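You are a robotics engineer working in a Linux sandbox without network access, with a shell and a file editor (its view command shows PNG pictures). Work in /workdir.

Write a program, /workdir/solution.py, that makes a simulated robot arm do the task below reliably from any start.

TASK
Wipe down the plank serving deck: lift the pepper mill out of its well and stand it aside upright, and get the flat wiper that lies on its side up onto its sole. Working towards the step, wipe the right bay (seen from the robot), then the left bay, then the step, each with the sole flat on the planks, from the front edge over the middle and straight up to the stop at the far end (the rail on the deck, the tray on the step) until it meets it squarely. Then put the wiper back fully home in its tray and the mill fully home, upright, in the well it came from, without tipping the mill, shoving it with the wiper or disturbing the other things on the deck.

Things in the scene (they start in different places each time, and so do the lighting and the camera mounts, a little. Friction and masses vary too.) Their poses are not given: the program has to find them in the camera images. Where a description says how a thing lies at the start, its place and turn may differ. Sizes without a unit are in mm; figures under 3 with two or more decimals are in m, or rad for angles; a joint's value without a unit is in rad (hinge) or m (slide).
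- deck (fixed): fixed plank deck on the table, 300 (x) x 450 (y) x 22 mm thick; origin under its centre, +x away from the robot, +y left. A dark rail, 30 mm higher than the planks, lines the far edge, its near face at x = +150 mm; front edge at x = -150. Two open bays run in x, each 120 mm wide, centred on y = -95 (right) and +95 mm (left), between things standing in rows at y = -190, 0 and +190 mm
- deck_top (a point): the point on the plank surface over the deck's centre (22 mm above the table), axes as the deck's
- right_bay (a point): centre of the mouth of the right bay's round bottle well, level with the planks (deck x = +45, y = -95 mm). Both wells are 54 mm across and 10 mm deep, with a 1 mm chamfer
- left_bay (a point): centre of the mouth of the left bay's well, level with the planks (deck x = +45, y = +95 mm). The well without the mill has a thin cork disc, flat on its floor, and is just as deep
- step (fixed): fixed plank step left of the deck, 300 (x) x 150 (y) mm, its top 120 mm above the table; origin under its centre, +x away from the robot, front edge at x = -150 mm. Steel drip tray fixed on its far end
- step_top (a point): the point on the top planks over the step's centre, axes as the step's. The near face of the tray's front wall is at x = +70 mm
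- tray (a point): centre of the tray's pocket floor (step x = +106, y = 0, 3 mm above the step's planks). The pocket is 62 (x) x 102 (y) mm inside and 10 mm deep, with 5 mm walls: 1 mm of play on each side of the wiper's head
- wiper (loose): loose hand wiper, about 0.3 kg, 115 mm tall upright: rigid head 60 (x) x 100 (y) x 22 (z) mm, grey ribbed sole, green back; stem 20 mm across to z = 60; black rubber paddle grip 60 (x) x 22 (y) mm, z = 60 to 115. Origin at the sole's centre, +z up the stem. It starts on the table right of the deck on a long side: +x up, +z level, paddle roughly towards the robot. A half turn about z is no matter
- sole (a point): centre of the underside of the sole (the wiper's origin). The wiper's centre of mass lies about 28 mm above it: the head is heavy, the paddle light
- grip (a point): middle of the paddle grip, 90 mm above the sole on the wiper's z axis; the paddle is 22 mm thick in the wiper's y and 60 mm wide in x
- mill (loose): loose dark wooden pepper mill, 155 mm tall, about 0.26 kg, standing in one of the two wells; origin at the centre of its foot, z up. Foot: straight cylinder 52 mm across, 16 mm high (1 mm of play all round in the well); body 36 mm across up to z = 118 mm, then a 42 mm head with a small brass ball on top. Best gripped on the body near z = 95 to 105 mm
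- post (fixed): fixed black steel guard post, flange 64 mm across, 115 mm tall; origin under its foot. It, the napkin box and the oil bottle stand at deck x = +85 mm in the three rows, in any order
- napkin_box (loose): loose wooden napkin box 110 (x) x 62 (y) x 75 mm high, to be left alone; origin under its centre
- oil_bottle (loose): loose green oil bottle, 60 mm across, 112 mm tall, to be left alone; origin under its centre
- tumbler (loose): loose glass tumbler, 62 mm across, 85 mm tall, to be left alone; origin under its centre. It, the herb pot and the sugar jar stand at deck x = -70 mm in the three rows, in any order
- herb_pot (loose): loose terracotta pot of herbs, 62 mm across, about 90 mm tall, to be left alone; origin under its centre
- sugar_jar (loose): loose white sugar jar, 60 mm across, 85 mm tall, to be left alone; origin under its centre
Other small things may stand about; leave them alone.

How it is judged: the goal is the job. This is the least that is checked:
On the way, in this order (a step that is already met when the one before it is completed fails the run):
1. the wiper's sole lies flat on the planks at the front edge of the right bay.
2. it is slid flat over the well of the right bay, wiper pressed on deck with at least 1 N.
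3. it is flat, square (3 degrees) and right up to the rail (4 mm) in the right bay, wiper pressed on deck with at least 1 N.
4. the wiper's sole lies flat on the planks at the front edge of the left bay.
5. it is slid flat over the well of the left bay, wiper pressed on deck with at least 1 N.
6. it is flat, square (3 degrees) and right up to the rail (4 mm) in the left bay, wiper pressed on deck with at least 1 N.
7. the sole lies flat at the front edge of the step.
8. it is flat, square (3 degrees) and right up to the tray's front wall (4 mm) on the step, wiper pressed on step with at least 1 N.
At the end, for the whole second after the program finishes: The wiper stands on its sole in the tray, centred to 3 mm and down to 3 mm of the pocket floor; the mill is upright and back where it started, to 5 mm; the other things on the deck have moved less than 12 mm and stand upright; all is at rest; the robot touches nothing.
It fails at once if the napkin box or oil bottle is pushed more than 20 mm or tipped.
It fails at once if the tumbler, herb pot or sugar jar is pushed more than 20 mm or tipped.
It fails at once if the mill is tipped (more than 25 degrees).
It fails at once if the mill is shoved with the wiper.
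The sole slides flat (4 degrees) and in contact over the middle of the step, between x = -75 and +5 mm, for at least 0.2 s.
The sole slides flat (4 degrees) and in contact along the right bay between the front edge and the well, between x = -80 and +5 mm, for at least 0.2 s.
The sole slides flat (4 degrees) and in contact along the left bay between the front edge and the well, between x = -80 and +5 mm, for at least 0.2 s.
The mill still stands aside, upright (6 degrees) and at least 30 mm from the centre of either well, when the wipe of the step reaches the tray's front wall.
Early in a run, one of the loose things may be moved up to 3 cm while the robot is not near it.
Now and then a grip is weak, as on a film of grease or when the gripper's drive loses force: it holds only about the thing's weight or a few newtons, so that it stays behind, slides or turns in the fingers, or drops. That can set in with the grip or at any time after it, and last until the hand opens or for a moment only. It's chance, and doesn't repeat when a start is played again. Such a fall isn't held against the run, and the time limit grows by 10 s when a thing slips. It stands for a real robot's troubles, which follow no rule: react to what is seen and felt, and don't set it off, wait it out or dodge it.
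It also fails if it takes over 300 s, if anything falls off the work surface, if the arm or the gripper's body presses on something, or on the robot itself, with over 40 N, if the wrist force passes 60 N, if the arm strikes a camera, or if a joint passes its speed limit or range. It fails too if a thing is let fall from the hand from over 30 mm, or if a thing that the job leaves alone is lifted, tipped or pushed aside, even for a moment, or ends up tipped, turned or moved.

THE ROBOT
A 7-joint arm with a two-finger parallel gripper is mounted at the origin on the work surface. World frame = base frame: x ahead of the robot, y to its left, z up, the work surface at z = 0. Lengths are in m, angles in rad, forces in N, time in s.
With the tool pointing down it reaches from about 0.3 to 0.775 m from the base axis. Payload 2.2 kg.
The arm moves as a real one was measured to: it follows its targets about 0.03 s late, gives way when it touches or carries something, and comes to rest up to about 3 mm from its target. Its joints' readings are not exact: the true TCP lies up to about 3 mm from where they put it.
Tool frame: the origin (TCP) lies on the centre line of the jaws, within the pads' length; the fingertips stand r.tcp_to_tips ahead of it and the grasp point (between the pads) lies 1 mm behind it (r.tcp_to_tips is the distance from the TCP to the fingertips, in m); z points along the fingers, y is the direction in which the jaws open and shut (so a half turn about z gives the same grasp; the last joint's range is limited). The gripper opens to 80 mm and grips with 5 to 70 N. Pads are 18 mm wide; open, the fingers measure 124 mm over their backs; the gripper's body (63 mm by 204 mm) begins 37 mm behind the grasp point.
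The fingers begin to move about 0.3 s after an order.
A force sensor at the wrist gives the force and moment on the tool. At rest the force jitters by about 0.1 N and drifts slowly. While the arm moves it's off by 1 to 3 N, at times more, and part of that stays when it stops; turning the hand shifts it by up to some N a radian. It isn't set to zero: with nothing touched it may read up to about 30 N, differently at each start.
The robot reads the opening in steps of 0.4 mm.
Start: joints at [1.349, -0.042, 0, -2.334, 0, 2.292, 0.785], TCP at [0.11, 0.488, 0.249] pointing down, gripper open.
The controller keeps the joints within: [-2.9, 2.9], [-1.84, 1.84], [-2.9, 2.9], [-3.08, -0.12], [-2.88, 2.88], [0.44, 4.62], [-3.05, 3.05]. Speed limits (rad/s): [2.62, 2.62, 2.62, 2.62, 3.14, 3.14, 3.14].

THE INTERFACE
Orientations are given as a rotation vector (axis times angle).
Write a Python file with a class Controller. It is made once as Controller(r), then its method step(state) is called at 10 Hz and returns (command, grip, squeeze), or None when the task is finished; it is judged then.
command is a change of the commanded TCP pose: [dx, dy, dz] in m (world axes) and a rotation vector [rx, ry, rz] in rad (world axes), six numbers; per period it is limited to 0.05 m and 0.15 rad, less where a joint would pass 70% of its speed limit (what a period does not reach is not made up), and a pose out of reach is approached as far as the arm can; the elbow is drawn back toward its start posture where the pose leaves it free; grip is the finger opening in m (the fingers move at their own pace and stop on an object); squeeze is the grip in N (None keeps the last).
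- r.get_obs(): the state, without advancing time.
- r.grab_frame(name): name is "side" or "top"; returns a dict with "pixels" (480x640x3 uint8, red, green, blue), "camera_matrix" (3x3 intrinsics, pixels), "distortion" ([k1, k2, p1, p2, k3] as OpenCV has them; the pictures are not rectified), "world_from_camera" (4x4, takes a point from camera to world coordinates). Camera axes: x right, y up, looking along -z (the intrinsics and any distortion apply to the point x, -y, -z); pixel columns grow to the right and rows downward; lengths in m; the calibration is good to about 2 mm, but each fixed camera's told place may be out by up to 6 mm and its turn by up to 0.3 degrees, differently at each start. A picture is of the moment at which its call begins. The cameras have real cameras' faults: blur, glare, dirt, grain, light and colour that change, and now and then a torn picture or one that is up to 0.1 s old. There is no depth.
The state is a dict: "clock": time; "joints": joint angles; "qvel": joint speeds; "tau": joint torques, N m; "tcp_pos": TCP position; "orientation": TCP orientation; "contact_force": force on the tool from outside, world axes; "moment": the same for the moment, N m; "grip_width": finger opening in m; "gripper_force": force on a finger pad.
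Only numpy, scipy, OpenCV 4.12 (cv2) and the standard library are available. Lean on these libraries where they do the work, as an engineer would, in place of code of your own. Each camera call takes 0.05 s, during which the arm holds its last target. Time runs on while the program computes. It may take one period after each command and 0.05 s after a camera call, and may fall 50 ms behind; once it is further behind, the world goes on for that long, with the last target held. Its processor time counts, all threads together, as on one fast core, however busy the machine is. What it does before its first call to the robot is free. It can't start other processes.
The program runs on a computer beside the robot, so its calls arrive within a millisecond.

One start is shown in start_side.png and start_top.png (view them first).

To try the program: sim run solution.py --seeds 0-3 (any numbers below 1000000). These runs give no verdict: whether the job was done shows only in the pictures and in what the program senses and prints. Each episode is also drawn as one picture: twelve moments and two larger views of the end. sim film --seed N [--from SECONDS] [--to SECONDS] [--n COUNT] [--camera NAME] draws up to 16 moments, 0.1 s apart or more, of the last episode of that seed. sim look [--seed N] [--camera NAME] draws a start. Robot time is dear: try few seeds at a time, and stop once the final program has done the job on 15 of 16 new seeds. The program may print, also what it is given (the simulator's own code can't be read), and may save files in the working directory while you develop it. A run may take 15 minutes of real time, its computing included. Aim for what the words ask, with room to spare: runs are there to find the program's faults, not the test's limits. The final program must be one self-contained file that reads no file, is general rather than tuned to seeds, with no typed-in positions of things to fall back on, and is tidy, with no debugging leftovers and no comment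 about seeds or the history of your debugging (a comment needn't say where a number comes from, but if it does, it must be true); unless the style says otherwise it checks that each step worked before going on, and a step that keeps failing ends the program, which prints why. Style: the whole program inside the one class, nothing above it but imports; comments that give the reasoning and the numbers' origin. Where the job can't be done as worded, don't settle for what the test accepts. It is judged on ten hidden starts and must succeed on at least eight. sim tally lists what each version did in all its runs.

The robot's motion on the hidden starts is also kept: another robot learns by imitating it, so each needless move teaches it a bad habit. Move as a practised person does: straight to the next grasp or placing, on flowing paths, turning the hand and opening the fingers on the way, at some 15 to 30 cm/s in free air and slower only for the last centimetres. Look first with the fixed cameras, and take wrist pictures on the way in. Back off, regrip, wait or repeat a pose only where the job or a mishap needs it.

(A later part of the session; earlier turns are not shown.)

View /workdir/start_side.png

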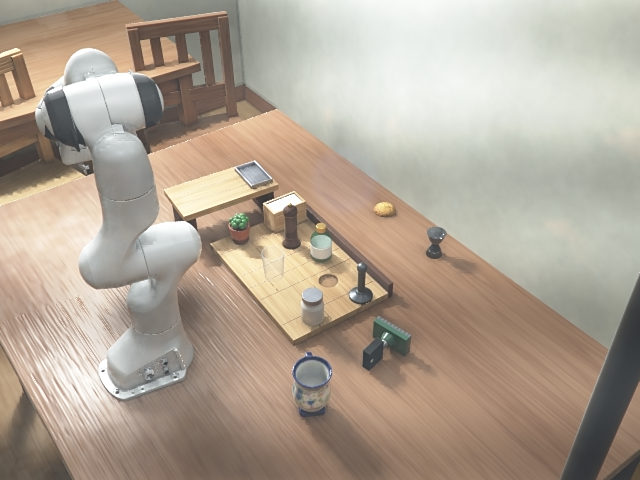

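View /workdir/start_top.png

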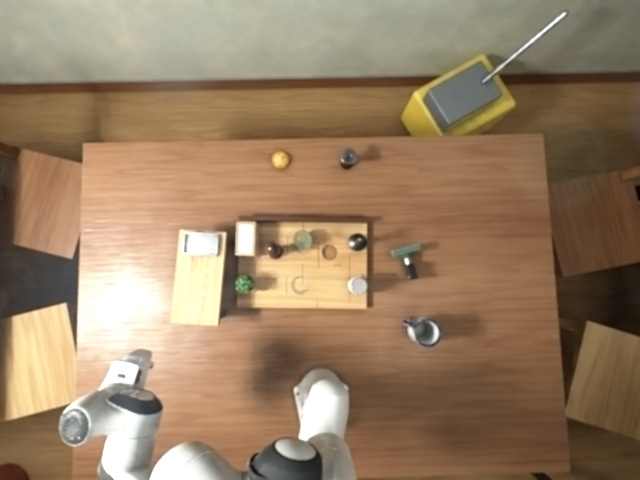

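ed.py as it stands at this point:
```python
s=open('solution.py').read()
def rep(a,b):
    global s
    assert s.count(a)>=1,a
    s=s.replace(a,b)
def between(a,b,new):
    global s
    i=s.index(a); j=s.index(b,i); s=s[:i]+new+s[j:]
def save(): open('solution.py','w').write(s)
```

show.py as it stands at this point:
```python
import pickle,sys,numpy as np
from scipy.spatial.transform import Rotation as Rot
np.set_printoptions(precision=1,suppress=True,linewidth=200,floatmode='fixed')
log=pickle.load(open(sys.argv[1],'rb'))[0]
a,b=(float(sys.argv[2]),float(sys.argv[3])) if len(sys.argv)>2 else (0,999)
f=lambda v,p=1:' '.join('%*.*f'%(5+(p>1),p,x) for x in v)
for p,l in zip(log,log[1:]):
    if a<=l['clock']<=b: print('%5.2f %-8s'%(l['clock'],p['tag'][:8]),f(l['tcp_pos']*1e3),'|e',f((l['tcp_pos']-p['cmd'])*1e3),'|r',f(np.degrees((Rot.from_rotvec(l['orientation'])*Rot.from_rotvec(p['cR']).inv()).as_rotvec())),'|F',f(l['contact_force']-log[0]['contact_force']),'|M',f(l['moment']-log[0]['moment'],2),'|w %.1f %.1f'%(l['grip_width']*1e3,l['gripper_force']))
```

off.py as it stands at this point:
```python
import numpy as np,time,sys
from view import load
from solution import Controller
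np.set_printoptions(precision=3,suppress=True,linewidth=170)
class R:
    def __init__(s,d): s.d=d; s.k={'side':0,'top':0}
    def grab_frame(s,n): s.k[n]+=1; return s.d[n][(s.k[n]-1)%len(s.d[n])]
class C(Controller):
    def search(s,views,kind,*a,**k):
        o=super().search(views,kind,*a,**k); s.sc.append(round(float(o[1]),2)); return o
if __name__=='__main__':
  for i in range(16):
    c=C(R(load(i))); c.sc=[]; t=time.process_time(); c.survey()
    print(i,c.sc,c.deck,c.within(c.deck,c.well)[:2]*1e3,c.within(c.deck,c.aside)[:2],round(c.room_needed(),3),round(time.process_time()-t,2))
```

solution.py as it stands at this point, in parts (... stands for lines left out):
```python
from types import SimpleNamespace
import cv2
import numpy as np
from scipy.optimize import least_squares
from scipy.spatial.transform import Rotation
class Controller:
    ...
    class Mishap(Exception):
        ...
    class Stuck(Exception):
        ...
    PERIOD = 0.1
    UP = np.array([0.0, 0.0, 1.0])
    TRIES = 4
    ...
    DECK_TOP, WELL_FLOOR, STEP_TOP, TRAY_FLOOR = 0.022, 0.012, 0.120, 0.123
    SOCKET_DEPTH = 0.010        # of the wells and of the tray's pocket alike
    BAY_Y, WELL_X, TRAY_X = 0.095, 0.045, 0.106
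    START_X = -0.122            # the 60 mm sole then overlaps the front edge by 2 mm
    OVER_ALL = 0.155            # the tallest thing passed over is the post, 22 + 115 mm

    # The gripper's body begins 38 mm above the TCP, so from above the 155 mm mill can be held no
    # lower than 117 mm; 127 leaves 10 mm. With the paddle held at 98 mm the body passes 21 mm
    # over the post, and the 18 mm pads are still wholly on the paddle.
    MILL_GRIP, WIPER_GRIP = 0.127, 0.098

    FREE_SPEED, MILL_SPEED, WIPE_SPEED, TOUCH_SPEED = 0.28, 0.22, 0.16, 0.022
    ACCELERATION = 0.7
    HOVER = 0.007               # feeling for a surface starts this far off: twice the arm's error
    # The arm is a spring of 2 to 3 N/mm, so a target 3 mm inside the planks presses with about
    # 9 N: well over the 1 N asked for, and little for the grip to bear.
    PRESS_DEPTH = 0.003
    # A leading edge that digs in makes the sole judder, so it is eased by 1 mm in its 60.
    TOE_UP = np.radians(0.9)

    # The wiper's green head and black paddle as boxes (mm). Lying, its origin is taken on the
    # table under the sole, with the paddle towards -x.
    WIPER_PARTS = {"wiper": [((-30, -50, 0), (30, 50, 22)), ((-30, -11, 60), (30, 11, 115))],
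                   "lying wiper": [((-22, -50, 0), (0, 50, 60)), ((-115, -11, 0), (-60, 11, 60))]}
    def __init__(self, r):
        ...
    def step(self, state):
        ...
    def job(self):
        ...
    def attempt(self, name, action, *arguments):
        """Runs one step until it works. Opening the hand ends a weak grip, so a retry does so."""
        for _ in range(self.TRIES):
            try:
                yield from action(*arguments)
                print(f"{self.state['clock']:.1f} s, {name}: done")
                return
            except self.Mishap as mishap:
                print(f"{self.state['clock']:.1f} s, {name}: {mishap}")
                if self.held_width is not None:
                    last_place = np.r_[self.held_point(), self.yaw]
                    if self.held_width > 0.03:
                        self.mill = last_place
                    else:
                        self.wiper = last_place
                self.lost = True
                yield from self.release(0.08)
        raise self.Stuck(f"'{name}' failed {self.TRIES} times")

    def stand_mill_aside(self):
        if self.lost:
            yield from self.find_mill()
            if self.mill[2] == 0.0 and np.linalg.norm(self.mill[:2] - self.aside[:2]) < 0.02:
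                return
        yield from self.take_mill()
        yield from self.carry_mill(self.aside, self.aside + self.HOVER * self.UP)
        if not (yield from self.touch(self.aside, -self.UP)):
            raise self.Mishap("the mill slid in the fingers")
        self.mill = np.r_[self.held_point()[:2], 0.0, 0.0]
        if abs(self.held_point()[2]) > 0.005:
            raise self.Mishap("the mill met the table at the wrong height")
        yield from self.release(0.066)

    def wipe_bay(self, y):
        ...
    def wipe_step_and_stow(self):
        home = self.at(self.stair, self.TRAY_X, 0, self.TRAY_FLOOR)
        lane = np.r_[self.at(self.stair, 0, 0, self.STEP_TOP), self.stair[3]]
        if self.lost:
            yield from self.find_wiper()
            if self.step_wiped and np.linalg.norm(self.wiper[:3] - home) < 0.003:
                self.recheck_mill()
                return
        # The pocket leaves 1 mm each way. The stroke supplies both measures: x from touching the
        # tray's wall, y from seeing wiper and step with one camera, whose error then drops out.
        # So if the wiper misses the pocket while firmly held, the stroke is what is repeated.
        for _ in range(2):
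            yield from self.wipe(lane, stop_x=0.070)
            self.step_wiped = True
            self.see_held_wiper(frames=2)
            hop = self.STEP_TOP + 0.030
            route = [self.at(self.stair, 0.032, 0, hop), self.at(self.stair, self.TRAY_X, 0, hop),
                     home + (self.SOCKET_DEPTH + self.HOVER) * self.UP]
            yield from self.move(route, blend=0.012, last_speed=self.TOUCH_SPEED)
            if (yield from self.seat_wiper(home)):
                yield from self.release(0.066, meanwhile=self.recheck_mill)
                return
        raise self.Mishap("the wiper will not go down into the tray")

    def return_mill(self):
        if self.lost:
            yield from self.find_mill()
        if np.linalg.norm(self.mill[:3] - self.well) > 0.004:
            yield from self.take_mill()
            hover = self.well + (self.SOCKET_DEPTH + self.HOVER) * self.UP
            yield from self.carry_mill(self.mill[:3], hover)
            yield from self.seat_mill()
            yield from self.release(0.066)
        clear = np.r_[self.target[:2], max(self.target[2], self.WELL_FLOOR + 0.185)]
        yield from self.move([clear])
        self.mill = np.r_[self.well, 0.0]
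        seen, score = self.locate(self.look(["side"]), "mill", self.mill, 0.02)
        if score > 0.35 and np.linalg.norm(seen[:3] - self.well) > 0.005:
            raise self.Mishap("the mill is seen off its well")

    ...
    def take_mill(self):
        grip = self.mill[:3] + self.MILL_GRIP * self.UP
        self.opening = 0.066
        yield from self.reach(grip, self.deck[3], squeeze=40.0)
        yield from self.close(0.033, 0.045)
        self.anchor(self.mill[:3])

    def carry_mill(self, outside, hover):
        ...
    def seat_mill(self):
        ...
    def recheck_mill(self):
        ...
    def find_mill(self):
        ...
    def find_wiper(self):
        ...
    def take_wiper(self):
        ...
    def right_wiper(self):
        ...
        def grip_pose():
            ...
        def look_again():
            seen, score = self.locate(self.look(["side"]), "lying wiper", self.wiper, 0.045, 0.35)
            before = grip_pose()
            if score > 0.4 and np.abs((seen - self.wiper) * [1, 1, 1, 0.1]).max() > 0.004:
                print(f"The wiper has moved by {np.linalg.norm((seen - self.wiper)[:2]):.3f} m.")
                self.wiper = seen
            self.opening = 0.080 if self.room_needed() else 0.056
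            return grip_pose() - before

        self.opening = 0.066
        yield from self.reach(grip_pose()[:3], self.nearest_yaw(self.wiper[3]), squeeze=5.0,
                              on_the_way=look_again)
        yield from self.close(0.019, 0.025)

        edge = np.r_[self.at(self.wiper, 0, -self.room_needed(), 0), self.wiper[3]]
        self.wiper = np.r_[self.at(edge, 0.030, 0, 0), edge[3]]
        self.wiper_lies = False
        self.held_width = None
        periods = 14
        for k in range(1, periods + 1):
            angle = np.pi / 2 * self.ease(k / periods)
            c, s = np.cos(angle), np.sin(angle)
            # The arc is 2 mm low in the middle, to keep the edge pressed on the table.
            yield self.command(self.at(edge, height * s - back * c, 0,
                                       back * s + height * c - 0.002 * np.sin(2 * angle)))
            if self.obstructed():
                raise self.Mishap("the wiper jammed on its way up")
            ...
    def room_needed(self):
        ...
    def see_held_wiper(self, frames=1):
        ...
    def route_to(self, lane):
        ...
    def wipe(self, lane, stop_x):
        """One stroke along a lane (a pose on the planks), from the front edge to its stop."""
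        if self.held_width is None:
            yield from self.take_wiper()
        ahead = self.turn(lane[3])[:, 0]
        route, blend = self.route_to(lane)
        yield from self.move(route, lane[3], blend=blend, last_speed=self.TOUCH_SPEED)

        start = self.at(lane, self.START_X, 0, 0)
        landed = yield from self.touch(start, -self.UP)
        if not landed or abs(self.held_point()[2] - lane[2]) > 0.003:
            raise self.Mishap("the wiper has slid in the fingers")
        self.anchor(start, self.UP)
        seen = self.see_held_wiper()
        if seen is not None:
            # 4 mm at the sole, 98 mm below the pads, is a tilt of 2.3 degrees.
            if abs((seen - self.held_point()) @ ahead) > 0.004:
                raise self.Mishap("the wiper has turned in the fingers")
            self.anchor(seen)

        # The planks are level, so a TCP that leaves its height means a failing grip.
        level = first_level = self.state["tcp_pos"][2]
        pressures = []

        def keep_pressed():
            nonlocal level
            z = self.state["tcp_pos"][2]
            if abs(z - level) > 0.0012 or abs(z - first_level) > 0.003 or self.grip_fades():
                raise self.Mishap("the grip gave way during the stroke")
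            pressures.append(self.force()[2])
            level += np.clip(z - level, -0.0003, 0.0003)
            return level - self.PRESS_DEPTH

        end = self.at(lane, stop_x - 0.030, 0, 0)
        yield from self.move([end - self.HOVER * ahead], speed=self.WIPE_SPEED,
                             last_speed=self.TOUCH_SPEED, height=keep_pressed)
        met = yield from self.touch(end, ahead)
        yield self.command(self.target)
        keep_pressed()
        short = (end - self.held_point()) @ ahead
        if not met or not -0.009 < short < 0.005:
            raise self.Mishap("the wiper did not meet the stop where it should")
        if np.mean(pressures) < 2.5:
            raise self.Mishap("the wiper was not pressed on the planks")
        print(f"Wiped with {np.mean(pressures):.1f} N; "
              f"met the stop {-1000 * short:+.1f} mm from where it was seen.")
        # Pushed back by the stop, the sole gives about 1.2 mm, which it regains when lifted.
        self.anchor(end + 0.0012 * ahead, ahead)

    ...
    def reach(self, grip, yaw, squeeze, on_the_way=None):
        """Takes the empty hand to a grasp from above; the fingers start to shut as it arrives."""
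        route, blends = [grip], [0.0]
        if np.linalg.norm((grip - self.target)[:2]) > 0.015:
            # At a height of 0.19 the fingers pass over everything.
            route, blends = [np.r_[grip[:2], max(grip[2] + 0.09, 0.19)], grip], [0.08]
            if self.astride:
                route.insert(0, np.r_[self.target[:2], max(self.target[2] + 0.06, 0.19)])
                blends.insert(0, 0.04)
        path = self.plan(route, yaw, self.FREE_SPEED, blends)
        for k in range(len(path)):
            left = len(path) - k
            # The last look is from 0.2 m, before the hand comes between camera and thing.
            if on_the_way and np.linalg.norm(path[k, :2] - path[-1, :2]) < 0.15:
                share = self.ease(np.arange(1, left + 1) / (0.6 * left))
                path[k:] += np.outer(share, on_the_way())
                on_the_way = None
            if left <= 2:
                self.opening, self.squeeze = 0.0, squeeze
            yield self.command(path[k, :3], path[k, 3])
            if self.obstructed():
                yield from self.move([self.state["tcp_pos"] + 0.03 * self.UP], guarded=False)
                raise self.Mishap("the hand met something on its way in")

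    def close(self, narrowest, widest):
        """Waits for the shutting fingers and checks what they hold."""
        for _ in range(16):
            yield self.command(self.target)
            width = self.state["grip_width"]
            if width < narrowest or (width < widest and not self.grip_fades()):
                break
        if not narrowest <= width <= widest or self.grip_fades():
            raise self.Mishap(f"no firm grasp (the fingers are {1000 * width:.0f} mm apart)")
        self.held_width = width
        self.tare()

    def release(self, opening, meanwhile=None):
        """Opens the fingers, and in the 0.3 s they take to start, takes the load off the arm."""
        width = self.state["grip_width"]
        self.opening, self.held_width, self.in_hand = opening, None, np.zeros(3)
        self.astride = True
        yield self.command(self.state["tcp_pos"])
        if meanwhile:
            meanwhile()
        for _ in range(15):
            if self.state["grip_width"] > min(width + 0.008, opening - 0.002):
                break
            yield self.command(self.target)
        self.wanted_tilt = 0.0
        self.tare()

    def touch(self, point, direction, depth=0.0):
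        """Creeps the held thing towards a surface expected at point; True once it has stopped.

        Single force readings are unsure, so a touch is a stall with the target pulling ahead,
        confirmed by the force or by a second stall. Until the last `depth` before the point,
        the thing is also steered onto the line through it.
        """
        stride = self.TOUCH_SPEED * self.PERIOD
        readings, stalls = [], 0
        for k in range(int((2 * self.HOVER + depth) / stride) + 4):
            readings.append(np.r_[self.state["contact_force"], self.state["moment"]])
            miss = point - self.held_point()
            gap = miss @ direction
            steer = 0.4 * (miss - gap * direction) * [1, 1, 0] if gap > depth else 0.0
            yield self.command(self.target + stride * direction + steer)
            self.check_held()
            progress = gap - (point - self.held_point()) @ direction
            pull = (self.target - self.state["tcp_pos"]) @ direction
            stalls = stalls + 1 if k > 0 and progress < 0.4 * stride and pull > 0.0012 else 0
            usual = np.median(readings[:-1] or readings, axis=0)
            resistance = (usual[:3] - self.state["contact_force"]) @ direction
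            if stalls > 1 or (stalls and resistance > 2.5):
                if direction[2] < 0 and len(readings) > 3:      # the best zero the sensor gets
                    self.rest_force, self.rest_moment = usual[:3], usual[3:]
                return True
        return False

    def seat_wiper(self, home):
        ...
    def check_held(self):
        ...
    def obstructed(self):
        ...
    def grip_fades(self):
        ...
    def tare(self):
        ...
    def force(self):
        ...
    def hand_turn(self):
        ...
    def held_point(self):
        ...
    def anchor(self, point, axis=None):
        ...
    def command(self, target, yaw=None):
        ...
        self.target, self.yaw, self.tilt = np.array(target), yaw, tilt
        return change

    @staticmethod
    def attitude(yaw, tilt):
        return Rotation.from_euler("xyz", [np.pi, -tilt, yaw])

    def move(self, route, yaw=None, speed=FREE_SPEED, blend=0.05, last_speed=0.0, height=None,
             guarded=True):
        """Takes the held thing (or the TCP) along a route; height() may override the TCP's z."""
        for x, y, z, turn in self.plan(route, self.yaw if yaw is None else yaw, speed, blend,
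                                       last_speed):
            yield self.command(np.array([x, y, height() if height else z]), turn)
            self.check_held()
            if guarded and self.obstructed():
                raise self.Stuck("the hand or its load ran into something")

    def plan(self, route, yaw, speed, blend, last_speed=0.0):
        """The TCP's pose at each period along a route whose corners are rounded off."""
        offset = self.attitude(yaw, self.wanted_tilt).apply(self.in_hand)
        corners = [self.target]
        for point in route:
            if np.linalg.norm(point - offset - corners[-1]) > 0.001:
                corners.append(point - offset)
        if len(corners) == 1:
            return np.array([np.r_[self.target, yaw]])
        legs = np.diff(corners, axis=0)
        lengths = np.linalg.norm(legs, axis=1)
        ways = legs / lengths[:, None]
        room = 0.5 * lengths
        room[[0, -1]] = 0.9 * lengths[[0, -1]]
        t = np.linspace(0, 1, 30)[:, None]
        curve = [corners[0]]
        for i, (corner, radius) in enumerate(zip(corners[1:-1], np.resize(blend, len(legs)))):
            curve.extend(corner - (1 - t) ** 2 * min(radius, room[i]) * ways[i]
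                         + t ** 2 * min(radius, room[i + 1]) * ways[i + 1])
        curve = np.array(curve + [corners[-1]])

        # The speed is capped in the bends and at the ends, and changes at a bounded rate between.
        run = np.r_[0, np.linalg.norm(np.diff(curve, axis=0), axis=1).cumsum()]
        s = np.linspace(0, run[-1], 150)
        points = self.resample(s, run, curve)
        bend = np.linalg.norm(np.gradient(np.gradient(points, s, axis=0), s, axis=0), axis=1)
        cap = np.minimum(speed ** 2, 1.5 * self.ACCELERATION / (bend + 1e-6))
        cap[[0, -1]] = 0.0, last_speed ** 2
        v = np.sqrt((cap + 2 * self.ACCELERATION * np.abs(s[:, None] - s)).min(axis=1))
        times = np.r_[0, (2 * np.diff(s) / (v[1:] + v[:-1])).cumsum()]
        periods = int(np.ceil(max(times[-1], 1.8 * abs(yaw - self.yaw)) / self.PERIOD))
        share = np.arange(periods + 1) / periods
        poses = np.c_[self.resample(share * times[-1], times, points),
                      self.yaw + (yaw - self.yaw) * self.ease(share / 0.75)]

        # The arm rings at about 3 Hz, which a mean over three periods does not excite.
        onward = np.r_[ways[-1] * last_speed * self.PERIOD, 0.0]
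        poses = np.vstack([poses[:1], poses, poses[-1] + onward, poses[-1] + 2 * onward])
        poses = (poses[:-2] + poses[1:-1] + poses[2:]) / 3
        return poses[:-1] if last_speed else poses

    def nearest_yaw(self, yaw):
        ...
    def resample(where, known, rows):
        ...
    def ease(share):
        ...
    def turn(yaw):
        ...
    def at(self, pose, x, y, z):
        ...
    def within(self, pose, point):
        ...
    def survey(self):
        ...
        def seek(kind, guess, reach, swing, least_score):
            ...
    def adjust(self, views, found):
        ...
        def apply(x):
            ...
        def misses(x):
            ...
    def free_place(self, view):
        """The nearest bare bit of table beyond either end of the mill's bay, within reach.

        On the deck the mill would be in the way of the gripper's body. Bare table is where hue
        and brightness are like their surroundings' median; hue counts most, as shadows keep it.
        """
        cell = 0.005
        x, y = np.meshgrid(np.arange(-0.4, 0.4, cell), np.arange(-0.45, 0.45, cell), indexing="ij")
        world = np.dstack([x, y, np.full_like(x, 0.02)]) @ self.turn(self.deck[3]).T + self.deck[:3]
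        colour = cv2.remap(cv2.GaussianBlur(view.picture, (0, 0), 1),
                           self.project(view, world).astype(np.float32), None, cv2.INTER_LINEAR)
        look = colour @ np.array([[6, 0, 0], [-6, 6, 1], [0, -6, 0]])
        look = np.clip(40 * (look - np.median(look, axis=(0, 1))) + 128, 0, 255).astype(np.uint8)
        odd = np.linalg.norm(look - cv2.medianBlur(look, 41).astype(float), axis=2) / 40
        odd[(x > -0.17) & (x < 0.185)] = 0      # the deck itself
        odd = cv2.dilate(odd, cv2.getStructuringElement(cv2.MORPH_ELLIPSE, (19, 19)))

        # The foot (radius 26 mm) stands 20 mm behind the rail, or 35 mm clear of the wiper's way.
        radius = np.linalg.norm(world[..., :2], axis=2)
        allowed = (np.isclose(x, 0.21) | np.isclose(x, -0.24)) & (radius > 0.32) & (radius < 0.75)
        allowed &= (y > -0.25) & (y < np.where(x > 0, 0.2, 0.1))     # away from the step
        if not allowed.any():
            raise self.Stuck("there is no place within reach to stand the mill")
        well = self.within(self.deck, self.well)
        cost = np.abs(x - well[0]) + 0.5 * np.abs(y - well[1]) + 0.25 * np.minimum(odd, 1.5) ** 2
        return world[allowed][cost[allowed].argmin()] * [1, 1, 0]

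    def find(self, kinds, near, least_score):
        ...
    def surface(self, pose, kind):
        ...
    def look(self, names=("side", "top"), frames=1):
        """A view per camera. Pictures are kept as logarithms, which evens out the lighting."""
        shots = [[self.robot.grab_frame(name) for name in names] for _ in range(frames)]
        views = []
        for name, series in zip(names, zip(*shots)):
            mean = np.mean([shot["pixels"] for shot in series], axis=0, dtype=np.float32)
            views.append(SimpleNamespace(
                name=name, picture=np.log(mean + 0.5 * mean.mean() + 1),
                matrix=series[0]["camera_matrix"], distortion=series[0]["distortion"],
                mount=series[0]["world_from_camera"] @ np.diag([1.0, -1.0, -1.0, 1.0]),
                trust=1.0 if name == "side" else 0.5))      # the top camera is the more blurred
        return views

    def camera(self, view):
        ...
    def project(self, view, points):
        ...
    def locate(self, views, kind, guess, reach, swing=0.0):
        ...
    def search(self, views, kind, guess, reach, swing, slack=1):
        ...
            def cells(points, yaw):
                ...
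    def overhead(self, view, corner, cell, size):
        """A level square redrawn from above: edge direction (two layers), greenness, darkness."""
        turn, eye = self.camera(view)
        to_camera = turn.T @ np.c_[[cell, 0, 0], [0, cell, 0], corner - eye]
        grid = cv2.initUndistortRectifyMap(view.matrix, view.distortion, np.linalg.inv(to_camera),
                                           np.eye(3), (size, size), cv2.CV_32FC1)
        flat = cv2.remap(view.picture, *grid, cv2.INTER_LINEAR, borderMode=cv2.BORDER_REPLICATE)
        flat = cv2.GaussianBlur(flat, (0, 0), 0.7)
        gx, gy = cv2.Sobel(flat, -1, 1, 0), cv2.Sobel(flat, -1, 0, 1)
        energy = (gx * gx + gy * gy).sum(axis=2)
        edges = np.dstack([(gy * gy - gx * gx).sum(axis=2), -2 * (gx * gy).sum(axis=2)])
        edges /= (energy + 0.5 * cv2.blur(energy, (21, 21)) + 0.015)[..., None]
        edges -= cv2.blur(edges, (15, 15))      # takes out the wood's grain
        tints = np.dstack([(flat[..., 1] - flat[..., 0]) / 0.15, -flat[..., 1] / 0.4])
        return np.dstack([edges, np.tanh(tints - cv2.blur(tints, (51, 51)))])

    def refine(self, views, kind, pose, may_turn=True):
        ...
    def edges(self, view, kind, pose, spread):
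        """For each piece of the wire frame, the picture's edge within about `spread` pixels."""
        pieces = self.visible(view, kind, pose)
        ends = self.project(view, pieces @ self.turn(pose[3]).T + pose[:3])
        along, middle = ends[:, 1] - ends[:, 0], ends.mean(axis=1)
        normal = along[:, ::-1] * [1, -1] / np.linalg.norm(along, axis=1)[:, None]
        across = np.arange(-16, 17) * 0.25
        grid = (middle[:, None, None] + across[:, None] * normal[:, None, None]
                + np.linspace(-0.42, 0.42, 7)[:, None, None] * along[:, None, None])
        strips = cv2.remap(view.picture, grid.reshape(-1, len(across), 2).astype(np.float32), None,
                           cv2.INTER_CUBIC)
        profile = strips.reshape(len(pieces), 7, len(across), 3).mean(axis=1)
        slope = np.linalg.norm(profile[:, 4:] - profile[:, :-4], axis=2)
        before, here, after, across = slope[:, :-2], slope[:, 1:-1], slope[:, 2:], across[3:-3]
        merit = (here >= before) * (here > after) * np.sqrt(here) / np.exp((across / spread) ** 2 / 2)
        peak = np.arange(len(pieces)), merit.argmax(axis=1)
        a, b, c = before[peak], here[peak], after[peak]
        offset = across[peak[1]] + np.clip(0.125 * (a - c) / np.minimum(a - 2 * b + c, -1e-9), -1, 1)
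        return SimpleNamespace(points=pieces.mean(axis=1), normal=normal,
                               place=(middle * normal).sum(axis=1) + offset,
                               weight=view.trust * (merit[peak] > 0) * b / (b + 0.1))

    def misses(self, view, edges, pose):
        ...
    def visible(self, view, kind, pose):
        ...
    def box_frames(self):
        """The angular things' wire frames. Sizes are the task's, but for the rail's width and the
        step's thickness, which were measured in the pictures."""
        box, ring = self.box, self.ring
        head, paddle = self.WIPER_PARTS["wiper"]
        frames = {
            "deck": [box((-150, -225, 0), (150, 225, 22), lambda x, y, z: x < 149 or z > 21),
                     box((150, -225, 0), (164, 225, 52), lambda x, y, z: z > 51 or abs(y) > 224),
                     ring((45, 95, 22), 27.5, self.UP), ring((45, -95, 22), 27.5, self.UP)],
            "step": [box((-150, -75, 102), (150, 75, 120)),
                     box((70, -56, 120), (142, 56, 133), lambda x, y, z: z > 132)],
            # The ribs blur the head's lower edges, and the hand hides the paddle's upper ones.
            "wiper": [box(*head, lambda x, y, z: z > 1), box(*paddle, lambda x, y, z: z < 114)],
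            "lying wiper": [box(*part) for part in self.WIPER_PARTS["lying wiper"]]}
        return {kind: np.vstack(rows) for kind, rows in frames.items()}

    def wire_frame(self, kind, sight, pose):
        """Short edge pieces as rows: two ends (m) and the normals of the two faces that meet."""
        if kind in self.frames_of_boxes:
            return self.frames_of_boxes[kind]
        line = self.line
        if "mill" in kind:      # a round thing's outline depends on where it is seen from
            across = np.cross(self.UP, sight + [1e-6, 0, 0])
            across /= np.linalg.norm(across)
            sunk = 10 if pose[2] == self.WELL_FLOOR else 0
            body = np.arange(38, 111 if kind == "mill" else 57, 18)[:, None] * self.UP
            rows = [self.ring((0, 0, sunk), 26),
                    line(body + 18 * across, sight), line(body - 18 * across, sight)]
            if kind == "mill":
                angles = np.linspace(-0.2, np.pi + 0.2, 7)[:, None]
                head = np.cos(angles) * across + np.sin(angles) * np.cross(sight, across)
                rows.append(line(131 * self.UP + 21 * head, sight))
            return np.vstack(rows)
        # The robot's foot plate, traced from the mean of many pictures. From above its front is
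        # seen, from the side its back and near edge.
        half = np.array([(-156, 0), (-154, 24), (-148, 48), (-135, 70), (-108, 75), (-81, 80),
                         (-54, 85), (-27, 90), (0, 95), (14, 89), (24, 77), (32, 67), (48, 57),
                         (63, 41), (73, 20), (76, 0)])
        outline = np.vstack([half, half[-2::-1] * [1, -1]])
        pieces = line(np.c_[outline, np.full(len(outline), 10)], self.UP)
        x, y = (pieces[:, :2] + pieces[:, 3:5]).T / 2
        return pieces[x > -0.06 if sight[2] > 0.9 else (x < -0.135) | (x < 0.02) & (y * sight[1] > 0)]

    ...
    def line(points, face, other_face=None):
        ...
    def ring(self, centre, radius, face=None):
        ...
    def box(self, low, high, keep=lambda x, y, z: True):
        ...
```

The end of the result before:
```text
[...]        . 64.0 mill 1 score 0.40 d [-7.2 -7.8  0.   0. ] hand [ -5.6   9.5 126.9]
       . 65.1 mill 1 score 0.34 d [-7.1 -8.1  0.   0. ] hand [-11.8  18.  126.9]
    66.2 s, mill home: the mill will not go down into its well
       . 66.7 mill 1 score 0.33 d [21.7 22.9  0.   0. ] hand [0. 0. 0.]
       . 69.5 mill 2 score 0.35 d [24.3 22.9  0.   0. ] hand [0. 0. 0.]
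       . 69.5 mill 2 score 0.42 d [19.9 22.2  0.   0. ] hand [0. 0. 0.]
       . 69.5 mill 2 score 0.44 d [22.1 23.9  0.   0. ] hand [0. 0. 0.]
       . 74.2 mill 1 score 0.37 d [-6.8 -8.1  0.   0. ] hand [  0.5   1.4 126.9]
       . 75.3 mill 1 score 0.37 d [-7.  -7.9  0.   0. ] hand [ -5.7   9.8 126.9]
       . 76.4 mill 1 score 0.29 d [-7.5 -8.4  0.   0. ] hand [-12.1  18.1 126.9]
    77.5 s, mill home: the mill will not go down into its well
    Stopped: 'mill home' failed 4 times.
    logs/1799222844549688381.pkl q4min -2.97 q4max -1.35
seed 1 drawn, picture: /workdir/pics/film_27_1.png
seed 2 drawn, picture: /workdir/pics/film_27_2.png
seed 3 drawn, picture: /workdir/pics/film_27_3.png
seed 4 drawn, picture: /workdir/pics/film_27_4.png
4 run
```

```bash
cd /workdir; python3 - <<'E'
from ed import *
rep("10 if pose[2] == self.WELL_FLOOR else 0","10 if abs(pose[2] - self.WELL_FLOOR) < 0.003 else 0")
save()
E
python3 show.py logs/1799222816271022712.pkl 12.7 16.2 | cut -c1-150
cat > cal.py <<'E'
import pickle,sys,glob,numpy as np,cv2
from solution import *
from off import R
np.set_printoptions(precision=1,suppress=True,linewidth=200)
D=[]
for fn in sorted(glob.glob('logs/*.pkl'))[1:]:
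    log,fr,info=pickle.load(open(fn,'rb'))
    k=[i for i in range(1,len(log)) if log[i]['tag']=='release' and log[i-1]['tag']=='touch' and 0.21<log[i]['tcp_pos'][2]<0.225]
    if not k: continue
    e=log[k[-1]]; w=[f for f in fr if f[0]=='wiper' and f[1]['clock']<e['clock']]
    free=np.median([l['contact_force'] for l in log if w[-1][1]['clock']+.6<l['clock']<w[-1][1]['clock']+1.5],0)
    F=np.mean([l['contact_force'] for l in log[k[-1]-2:k[-1]+2]],0)-free
    D.append((fr[0][2],w[-2],w[-1],e,F,info))
sole=lambda s:s['tcp_pos']+Rotation.from_rotvec(s['orientation']).apply([0,0,.0975])
def run(C,verbose=False):
  out=[]
  for f0,ws,ww,e,F,info in D:
    c=C(R(f0)); c.camera_fix=ww[3][2]; st=c.refine(c.look(['side'],3),'step',info['stair']); r=[]
    true=np.clip(-(F@c.turn(st[3]))[:2]/1.0,-1,1)*0.001+[.106,0]
    for w in(ws,ww):
        c.robot=R(w[2]); g=w[3][1].copy(); p=c.locate(c.look(['side'],len(w[2]['side'])),'wiper',g,.02)[0]
        r+=list(((p[:3]-sole(w[1])+sole(e)-st[:3])@c.turn(st[3]))[:2]-true)
    out.append(np.array(r)*1e3)
    if verbose: print(out[-1],F)
  return 'mean',np.mean(out,0),'sd',np.std(out,0)
def variant(hk,pk,head=((-30,-50,0),(30,50,22)),pad=((-30,-11,60),(30,11,115)),lin=False):
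    class C(Controller):
        def box_frames(s):
            f=super().box_frames(); f['wiper']=np.vstack([s.box(*head,hk)]+([s.box(*pad,pk)] if pk else [])); return f
        def look(s,*a):
            v=super().look(*a)
            if lin:
                for x in v: x.picture=np.exp(x.picture); x.picture/=x.picture.mean()
            return v
    return C
if __name__=='__main__':
  print(*run(Controller,True))
  for lin in(0,1):
    for hn,hk in dict(all=lambda x,y,z:True,nobot=lambda x,y,z:z>1,top=lambda x,y,z:z>21).items():
      for pn,pk in dict(none=None,low=lambda x,y,z:z<114,vert=lambda x,y,z:61<z<114).items():
        print(lin,hn,pn,*run(variant(hk,pk,lin=lin)))
E
OMP_NUM_THREADS=1 python3 cal.py
```

```text
12.78 right_wi 596.9 -376.5  98.1 |e   0.1   1.9   0.1 |r   0.0  -0.2   0.0 |F   1.2   0.1   0.4 |M   0.22  -0.13   0.01 |w 22.1 5.0
12.88 right_wi 597.0 -377.0  97.8 |e   0.2   1.3  -0.2 |r  -0.0  -0.1   0.0 |F  -0.1  -0.5  -0.2 |M   0.02  -0.01   0.03 |w 26.1 0.0
12.97 close    596.6 -377.7  97.8 |e  -0.2   0.7  -0.2 |r  -0.0  -0.1  -0.0 |F   0.1  -0.7  -0.0 |M   0.01  -0.01   0.03 |w 26.9 0.0
13.07 close    596.7 -377.5  97.7 |e  -0.1   0.8  -0.3 |r  -0.0  -0.1   0.0 |F  -0.2  -0.9  -0.3 |M   0.02  -0.03   0.02 |w 26.9 0.0
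13.18 close    596.8 -377.3  97.7 |e   0.0   1.1  -0.3 |r  -0.0  -0.1   0.0 |F   0.2  -0.5  -0.2 |M   0.04  -0.03   0.02 |w 26.9 0.0
13.28 close    596.8 -377.2  97.7 |e   0.0   1.2  -0.3 |r  -0.0  -0.0   0.0 |F   0.4  -1.4  -1.1 |M  -0.00  -0.16   0.01 |w 21.3 70.1
13.43 move     596.9 -377.2  97.8 |e   0.1   1.1  -1.4 |r   0.0   0.1  -0.0 |F  -0.1  -0.5  -1.6 |M   0.02  -0.06   0.05 |w 21.3 70.0
13.53 move     596.9 -377.5  98.8 |e   0.2   0.8  -4.9 |r   0.0   0.2  -0.0 |F   0.2  -0.8  -4.4 |M   0.07  -0.02   0.02 |w 21.7 27.1
13.62 move     597.8 -378.2 106.3 |e   1.1   0.1  -7.7 |r  -0.1   0.0  -0.1 |F   0.3  -1.5  -4.4 |M   0.09  -0.03   0.01 |w 21.7 25.6
13.72 move     598.0 -378.2 122.5 |e   1.5  -0.1  -8.5 |r  -0.2  -0.1  -0.1 |F  -0.3  -1.0  -4.2 |M   0.02  -0.02   0.02 |w 20.9 25.4
13.82 move     598.0 -378.1 146.6 |e   1.7  -0.2  -7.2 |r  -0.2  -0.3  -0.1 |F   1.0  -2.2  -0.4 |M   0.00  -0.04   0.02 |w 4.0 0.0
13.93 release  596.8 -376.7 161.5 |e  -1.2   1.4  14.9 |r   0.0  -0.1  -0.0 |F  -0.1  -0.6   5.5 |M   0.01   0.02   0.03 |w 0.4 0.0
14.03 release  596.4 -375.8 148.5 |e  -1.6   2.4   1.9 |r   0.2   0.3   0.0 |F  -1.2   0.0  -0.9 |M   0.07   0.03   0.03 |w 0.4 0.0
14.12 release  597.5 -377.0 139.4 |e  -0.4   1.1  -7.2 |r  -0.0   0.1   0.0 |F  -0.1  -0.6  -3.0 |M   0.00  -0.01   0.02 |w 0.4 0.0
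14.22 release  598.7 -377.8 144.9 |e   0.7   0.3  -1.7 |r  -0.1  -0.2  -0.0 |F   0.5  -1.4   0.4 |M   0.00  -0.05   0.01 |w 6.7 0.0
14.32 release  598.2 -377.3 148.8 |e   0.2   0.8   2.2 |r  -0.0  -0.1   0.0 |F  -0.0  -0.6   0.7 |M   0.03  -0.00   0.02 |w 16.2 0.0
14.53 reach    597.2 -376.9 145.8 |e  -0.7   1.3   0.0 |r   0.1  -0.0   0.0 |F   0.2  -0.4  -0.6 |M   0.03   0.02   0.03 |w 35.9 0.0
14.62 reach    596.8 -376.9 144.2 |e  -0.8   1.4   2.1 |r   0.0  -0.1   0.0 |F   0.1  -0.8   0.5 |M   0.02  -0.02   0.02 |w 46.2 0.0
14.72 reach    595.7 -376.6 138.3 |e  -1.0   2.1   4.2 |r   0.2   0.1   0.0 |F  -0.4  -0.6   1.1 |M   0.05   0.00   0.02 |w 56.1 0.0
14.82 reach    594.9 -376.9 126.7 |e  -0.8   2.3   4.4 |r   0.2   0.1   0.0 |F  -0.2  -0.5   0.7 |M   0.02  -0.03   0.02 |w 66.0 0.0
14.93 reach    594.0 -377.9 112.8 |e  -0.5   1.8   2.2 |r   0.1   0.2  -0.0 |F  -0.5  -0.9  -0.5 |M   0.03  -0.01   0.04 |w 75.8 0.0
15.03 reach    593.4 -378.9 102.4 |e  -0.4   1.1  -0.1 |r   0.1   0.1  -0.1 |F  -0.4  -1.2  -1.3 |M   0.03  -0.02   0.02 |w 79.4 0.0
15.12 reach    593.1 -379.3  98.2 |e  -0.3   0.9  -0.7 |r   0.0   0.1  -0.1 |F   0.1  -1.0  -0.6 |M   0.02  -0.02   0.02 |w 79.8 0.0
15.22 reach    593.2 -379.2  98.0 |e  -0.1   1.1  -0.0 |r   0.0   0.1  -0.1 |F   0.1  -0.7   0.1 |M   0.00  -0.04   0.02 |w 80.2 0.0
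15.32 close    593.3 -379.2  98.0 |e  -0.1   1.1  -0.0 |r   0.0   0.1  -0.1 |F  -0.0  -0.6  -0.0 |M   0.02  -0.02   0.01 |w 80.2 0.0
15.43 close    593.2 -379.3  98.0 |e  -0.1   1.0  -0.0 |r   0.0   0.1  -0.1 |F   0.2  -0.6  -0.2 |M   0.03  -0.02   0.02 |w 73.9 0.0
15.53 close    593.2 -379.3  98.0 |e  -0.1   1.0  -0.0 |r   0.0   0.1  -0.1 |F   0.2  -0.7   0.1 |M   0.03  -0.04   0.02 |w 64.4 0.0
15.62 close    593.2 -379.2  98.0 |e  -0.1   1.0  -0.0 |r   0.0   0.1  -0.0 |F   0.3  -0.8   0.2 |M   0.03  -0.04   0.02 |w 54.5 0.0
15.72 close    593.2 -379.2  98.0 |e  -0.1   1.0  -0.0 |r   0.0   0.1  -0.0 |F   0.1  -0.8  -0.2 |M   0.03  -0.03   0.01 |w 44.2 0.0
15.82 close    593.2 -379.3  98.0 |e  -0.1   1.0  -0.0 |r   0.0   0.1  -0.0 |F   0.3  -1.0  -0.0 |M   0.02  -0.03   0.03 |w 34.4 0.0
15.93 close    593.2 -379.3  98.0 |e  -0.1   1.0  -0.0 |r   0.0   0.1  -0.0 |F   0.2  -0.8  -0.1 |M   0.03  -0.03   0.03 |w 24.5 0.0
16.02 close    593.3 -379.2  98.0 |e  -0.0   1.1  -0.0 |r   0.0   0.1   0.0 |F   0.1  -0.8  -0.5 |M   0.04  -0.08   0.03 |w 21.3 70.0
16.18 move     593.4 -379.2  98.0 |e   0.1   1.0  -1.2 |r   0.0   0.3  -0.0 |F   0.0  -0.4  -1.2 |M   0.10   0.09   0.01 |w 21.3 70.0
[ 0.6  3.8 -1.   1.5] [1.7 0.4 3.6]
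[ 0.1  2.5 -1.1  0.7] [-0.5 -1.2  3.1]
[ 0.4  1.3 -0.  -0.4] [-0.7 -1.7  3.6]
[ 0.5  3.9 -0.9  2.7] [-1.6 -1.3  3.8]
[ 1.3  2.9 -0.4  1.3] [-2.6 -1.3  4.8]
[0.5 1.5 0.3 0.4] [-0.6 -1.3  3.3]
[1.3 2.8 0.3 1.3] [-1.  -1.6  4. ]
mean [ 0.7  2.7 -0.4  1.1] sd [0.4 0.9 0.6 0.9]
0 all none mean [ 0.5  2.7 -0.4  1.2] sd [0.4 0.7 0.5 0.7]
0 all low mean [ 0.8  3.2 -0.   1.3] sd [0.4 0.4 0.4 0.7]
0 all vert mean [ 0.7  2.5 -0.2  0.9] sd [0.4 0.6 0.4 0.7]
0 nobot none mean [ 0.3  2.4 -0.7  0.5] sd [0.3 1.1 0.7 1.1]
0 nobot low mean [ 0.7  2.7 -0.4  1.1] sd [0.4 0.9 0.6 0.9]
0 nobot vert mean [ 0.5  2.  -0.7 -0.9] sd [0.4 1.  0.7 1.7]
0 top none mean [ 0.3  1.9 -0.8  0.7] sd [0.4 1.1 0.7 1.3]
0 top low mean [ 0.7  2.6 -0.5  1.1] sd [0.4 0.9 0.6 0.9]
0 top vert mean [ 0.5  1.6 -0.7  0. ] sd [0.4 1.1 0.7 1.6]
1 all none mean [ 0.5  2.6 -0.4  0.9] sd [0.3 0.4 0.5 0.7]
1 all low mean [ 0.7  2.7 -0.2  1.2] sd [0.3 0.5 0.4 0.5]
1 all vert mean [ 0.6  2.4 -0.3  0.6] sd [0.3 0.5 0.4 0.6]
1 nobot none mean [ 0.3  2.3 -0.7  0.5] sd [0.5 1.1 0.7 1.3]
1 nobot low mean [ 0.6  2.4 -0.5  0.9] sd [0.3 0.7 0.5 0.7]
1 nobot vert mean [ 0.4  1.9 -0.7 -0.1] sd [0.5 0.9 0.6 1.3]
1 top none mean [ 0.2  2.3 -0.8  0.8] sd [0.5 1.2 0.7 1.5]
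1 top low mean [ 0.6  2.5 -0.5  0.9] sd [0.3 0.7 0.6 0.7]
1 top vert mean [ 0.4  1.7 -0.7 -0.1] sd [0.4 0.9 0.6 1.5]
```

```bash
cd /workdir; cat > cal2.py <<'E'
from cal import *
np.set_printoptions(precision=2)
for lin in(0,1):
 C=variant(lambda x,y,z:True,lambda x,y,z:z<114,lin=lin); A=[]
 for fn in sorted(glob.glob('logs/*.pkl'))[1:]:
    log,fr,info=pickle.load(open(fn,'rb'))
    w=[f for f in fr if f[0]=='wiper' and f[1]['grip_width']<.025]
    if len(w)!=5: continue
    c=C(R(fr[0][2])); c.survey(); fix=dict(c.camera_fix); E=[]; P=[];Y=[]
    for f in w:
        c.robot=R(f[2]); v=c.look(['side'],len(f[2]['side'])); p=c.locate(v,'wiper',f[3][1],.02)[0]; E.append(p[:2]-sole(f[1])[:2]); P.append(p[:2])
        c.state=f[1]; x=c.hand_turn()[:,0]; Y.append(c.refine(v,'wiper',p)[3]-np.arctan2(x[1],x[0]))
    E=np.array(E)@c.turn(c.deck[3])[:2,:2]*1e3
    rails=[sole(log[i]) for i in range(1,len(log)) if log[i]['tag']=='wipe']
    r=[c.within(c.deck,p)[0]*1e3 for p in rails[:2]]
    A.append(np.r_[E[:,0],E[:,1],np.degrees(np.mean(Y)),(r[1]-r[0])/190*57.3,np.degrees(fix['side'][2]),np.degrees(fix['top'][2])])
    print(A[-1],c.deck[:2])
 print(np.mean(A,0)); print()
E
OMP_NUM_THREADS=1 python3 cal2.py
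```

```text
Traceback (most recent call last):
  File "/workdir/cal2.py", line 9, in <module>
    c=C(R(fr[0][2])); c.survey(); fix=dict(c.camera_fix); E=[]; P=[];Y=[]
                      ~~~~~~~~^^
  File "/workdir/solution.py", line 622, in survey
    views = self.look(frames=3)     # the exposure flickers; a mean of three is steady
TypeError: variant.<locals>.C.look() got an unexpected keyword argument 'frames'
```

```bash
cd /workdir; sed -i 's/def look(s,\*a):/def look(s,*a,**k):/; s/super().look(\*a)/super().look(*a,**k)/' cal.py; OMP_NUM_THREADS=1 python3 cal2.py
```

```text
[-2.4   1.1   1.78  3.19  2.03 -3.79 -2.87 -2.11 -2.18 -4.21 -0.71 -0.32 -0.06 -0.  ] [ 0.51 -0.05]
[-2.74  0.42  1.31  2.71  1.65 -3.55 -3.63 -2.2  -2.2  -3.84 -0.28 -0.27 -0.07  0.03] [ 0.55 -0.04]
[-0.79  0.94  1.55  2.26  1.52 -1.89 -0.61 -0.54 -1.05 -4.43  0.19 -0.19  0.1   0.  ] [0.48 0.1 ]
[-5.65 -5.51 -4.85 -3.58 -4.18 -2.6  -0.56 -0.64  0.11 -0.93 -0.7  -0.21  0.03  0.03] [0.53 0.02]
[-0.73 -0.47  0.06  1.36  0.95 -1.86 -0.51 -0.23 -1.01 -2.72  0.12 -0.21  0.1   0.  ] [0.48 0.1 ]
[-2.05 -0.06  0.57  2.25  1.37 -3.37 -3.29 -2.55 -1.83 -3.48 -0.42 -0.28 -0.07  0.03] [ 0.55 -0.04]
[-2.39 -0.6   0.07  1.36  0.56 -2.84 -1.91 -1.38 -1.36 -3.27 -0.3  -0.25  0.01  0.01]

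[-2.83  0.54  1.29  2.66  1.51 -3.79 -2.83 -2.04 -2.09 -4.1  -0.72 -0.32 -0.05  0.01] [ 0.51 -0.05]
[-2.22  0.89  1.71  3.1   1.86 -3.44 -3.41 -2.3  -2.48 -3.94 -0.25 -0.27 -0.06  0.02] [ 0.55 -0.04]
[ 0.32  1.93  2.55  3.3   2.74 -1.87 -0.99 -0.81 -1.53 -2.99  0.15 -0.16  0.1  -0.01] [0.48 0.1 ]
[-5.08 -4.63 -4.2  -2.81 -3.51 -2.31 -0.35 -0.47  0.43 -0.72 -0.69 -0.27  0.03  0.03] [0.53 0.02]
[ 0.42  0.55  1.18  2.27  1.93 -1.83 -1.   -0.69 -1.33 -2.37  0.05 -0.18  0.1  -0.01] [0.48 0.1 ]
[-1.46  0.12  0.86  2.51  1.67 -3.39 -3.02 -2.52 -1.93 -3.56 -0.35 -0.27 -0.06  0.02] [ 0.55 -0.04]
[-1.81 -0.1   0.57  1.84  1.03 -2.77 -1.93 -1.47 -1.49 -2.95 -0.3  -0.24  0.01  0.01]
```

```bash
cd /workdir; python3 - <<'E'
from ed import *
# linear pictures
rep("picture=np.log(mean + 0.5 * mean.mean() + 1),","picture=mean + 0.5 * mean.mean() + 1,")
rep('''"""A view per camera. Pictures are kept as logarithms, which evens out the lighting."""''','''"""A view per camera. Contrast is judged in ratios; a pedestal tames those in the dark."""''')
rep("flat = cv2.GaussianBlur(flat, (0, 0), 0.7)","flat = cv2.GaussianBlur(np.log(flat), (0, 0), 0.7)")
rep("cv2.GaussianBlur(view.picture, (0, 0), 1),\n                           self.project(view, world).astype(np.float32), None, cv2.INTER_LINEAR)","cv2.GaussianBlur(np.log(view.picture), (0, 0), 1),\n                           self.project(view, world).astype(np.float32), None, cv2.INTER_LINEAR,\n                           borderMode=cv2.BORDER_REPLICATE)")
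rep("""                           cv2.INTER_CUBIC)
        profile""","""                           cv2.INTER_CUBIC, borderMode=cv2.BORDER_REPLICATE)
        profile""")
rep("        slope = np.linalg.norm(profile[:, 4:]","        profile /= profile.mean(axis=1, keepdims=True)\n        slope = np.linalg.norm(profile[:, 4:]")
rep("""            # The ribs blur the head's lower edges, and the hand hides the paddle's upper ones.
            "wiper": [box(*head, lambda x, y, z: z > 1), box(*paddle, lambda x, y, z: z < 114)],""","""            "wiper": [box(*head), box(*paddle, lambda x, y, z: z < 114)],   # the hand hides its top""")
rep("""            self.see_held_wiper(frames=2)
""","""            seen = self.see_held_wiper(frames=2)
            if seen is not None:
                # Against where it then seated, this view put the wiper 1.2 mm too far left.
                left = self.turn(lane[3])[:, 1]
                self.anchor(seen - 0.0012 * left, left)
""")
rep("gives about 1.2 mm","gives about 0.7 mm"); rep("end + 0.0012 * ahead","end + 0.0007 * ahead")
between("    def move(self","    def plan(",'''    def move(self, route, yaw=None, speed=FREE_SPEED, blend=0.05, last_speed=0.0, height=None):
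        """Takes the held thing (or the TCP) along a route; height() may override the TCP's z."""
        start = self.held_point()
        path = self.plan(route, self.yaw if yaw is None else yaw, speed, blend, last_speed)
        lowest = -np.inf
        for x, y, z, turn in path:
            z = height() if height else max(z, min(lowest, self.target[2]))
            sinking = z < self.target[2] - 0.001
            yield self.command(np.array([x, y, z]), turn)
            self.check_held()
            if self.held_width is not None and sinking and self.force()[2] > self.PRESS_FORCE:
                # It has landed early, so it hangs lower than it did; the caller will find that.
                yield self.command(self.state["tcp_pos"])
                return
            if self.obstructed():
                raise self.Stuck("the hand or its load ran into something")
            if self.held_width is not None and self.grip_fades() and not height:
                moved = self.held_point() - start
                if np.linalg.norm(moved[:2]) < 0.006 and moved[2] < 0.035:
                    yield from self.touch(start, -self.UP)
                    raise self.Mishap("the grip went weak at the lift")
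                # Further on, the best place for it is the goal; it may hang 25 mm low by then.
                lowest = path[-1, 2] + 0.025

''')
rep(""", guarded=False)
                raise self.Mishap("the hand met""",""")
                raise self.Mishap("the hand met""")
rep("""            if self.obstructed():
                yield from self.move([self.state["tcp_pos"] + 0.03 * self.UP])""","""            if self.loads[1] > 18.0:
                yield self.command(self.state["tcp_pos"] + 0.005 * self.UP)
                yield from self.move([self.target + 0.03 * self.UP])""")
rep("    PRESS_DEPTH = 0.003\n","    PRESS_DEPTH, PRESS_FORCE = 0.003, 9.0\n")
rep("""        v = np.sqrt((cap + 2""","""        cap = np.minimum(cap, last_speed ** 2 + self.ACCELERATION * (s[-1] - s))    # a soft arrival
        v = np.sqrt((cap + 2""")
rep("        for k in range(int((2 * self.HOVER + depth) / stride) + 4):","        for k in range(int(((point - self.held_point()) @ direction + 0.009) / stride) + 2):")
rep("""        for _ in range(16):
            yield self.command(self.target)
            width = self.state["grip_width"]
            if width < narrowest or (width < widest and not self.grip_fades()):
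                break
""","""        for _ in range(16):
            before = self.state["grip_width"]
            yield self.command(self.target)
            width = self.state["grip_width"]
            if width < narrowest or (width < widest and (width >= before or not self.grip_fades())):
                break
""")
between("    def release(self","    def touch(",'''    def release(self, meanwhile=None):
        """Opens the fingers, and in the 0.3 s they take to start, takes the load off the arm."""
        free_width = max(self.state["grip_width"] + 0.008, 0.045 if self.lost else 0.0)
        self.opening, self.held_width, self.in_hand = self.OPEN, None, np.zeros(3)
        self.astride = True
        yield self.command(self.target + np.clip(self.state["tcp_pos"] - self.target, -0.005, 0.005))
        if meanwhile:
            meanwhile()
        for _ in range(15):
            if self.state["grip_width"] > min(free_width, self.OPEN - 0.002):
                break
            yield self.command(self.target)
        self.wanted_tilt = 0.0
        self.tare()

''')
rep("self.release(0.08)","self.release()"); rep("self.release(0.066)","self.release()"); rep("self.release(0.066, ","self.release(")
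rep("self.opening = 0.066","self.opening = self.OPEN")
rep("    MILL_GRIP, WIPER_GRIP = 0.127, 0.098\n","    MILL_GRIP, WIPER_GRIP = 0.127, 0.098\n    OPEN = 0.066                # 12 mm clear of the mill's head on each side\n")
rep("# The last look is from 0.2 m, before","# The last look is as late as can be before")
save()
E
OMP_NUM_THREADS=1 python3 off.py
```

```text
0 [0.27, 0.37, 0.62, 0.21, 0.53, 0.53, 0.51, 0.58] [0.481 0.099 0.    0.091] [44.2   93.007] [0.21  0.095] 0.0 1.08
1 [0.31, 0.44, 0.7, 0.23, 0.53, 0.53, 0.61, 0.59] [ 0.508 -0.052  0.    -0.099] [43.823 94.445] [0.21  0.095] 0.0 1.04
2 [0.33, 0.45, 0.71, 0.55, 0.31, 0.55, 0.61, 0.43] [ 0.547 -0.044  0.    -0.084] [ 43.906 -95.703] [-0.24  -0.095] 0.0 1.02
3 [0.28, 0.42, 0.65, 0.54, 0.16, 0.54, 0.58, 0.52] [ 0.509  0.08   0.    -0.046] [ 44.237 -94.555] [ 0.21  -0.095] 0.0 1.05
4 [0.34, 0.49, 0.7, 0.25, 0.52, 0.52, 0.58, 0.49] [ 0.499 -0.032  0.     0.017] [43.856 93.941] [0.21  0.095] 0.0 1.06
5 [0.33, 0.44, 0.69, 0.57, 0.2, 0.57, 0.56, 0.42] [ 0.533  0.025  0.    -0.082] [ 43.774 -95.661] [ 0.21  -0.095] 0.0 1.01
6 [0.28, 0.44, 0.78, 0.33, 0.5, 0.5, 0.6, 0.52] [ 0.437 -0.082  0.    -0.026] [43.386 94.583] [0.21  0.095] 0.0 0.99
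7 [0.31, 0.47, 0.72, 0.58, 0.26, 0.58, 0.61, 0.55] [ 0.446  0.023  0.    -0.054] [ 44.676 -95.12 ] [ 0.21  -0.095] 0.0 0.99
8 [0.34, 0.46, 0.71, 0.25, 0.5, 0.5, 0.6, 0.54] [ 0.442 -0.014  0.     0.056] [44.454 94.676] [0.21  0.095] 0.0 0.98
9 [0.29, 0.39, 0.62, 0.24, 0.42, 0.42, 0.6, 0.51] [0.455 0.081 0.    0.055] [43.631 94.418] [0.21  0.105] 0.0 0.98
10 [0.34, 0.43, 0.66, 0.31, 0.48, 0.48, 0.57, 0.5] [ 0.474 -0.037  0.    -0.07 ] [46.259 91.8  ] [0.21 0.09] 0.0 0.97
11 [0.27, 0.5, 0.69, 0.53, 0.29, 0.53, 0.6, 0.53] [ 0.482  0.08   0.    -0.047] [ 43.601 -95.353] [ 0.21 -0.1 ] 0.0 0.96
12 [0.27, 0.21, 0.54, 0.27, 0.36, 0.36, 0.58, 0.51] [ 0.515  0.087  0.    -0.092] [44.501 93.312] [0.21 0.09] 0.0 0.97
13 [0.27, 0.46, 0.68, 0.31, 0.44, 0.44, 0.59, 0.58] [ 0.462  0.125  0.    -0.062] [43.418 94.595] [0.21  0.095] 0.0 0.97
14 [0.27, 0.45, 0.64, 0.27, 0.49, 0.49, 0.56, 0.52] [ 0.445 -0.082  0.     0.074] [43.579 93.487] [0.21  0.095] 0.0 0.97
15 [0.31, 0.49, 0.69, 0.58, 0.28, 0.58, 0.57, 0.54] [ 0.51   0.094  0.    -0.092] [ 44.002 -96.02 ] [ 0.21  -0.095] 0.0 0.95
```

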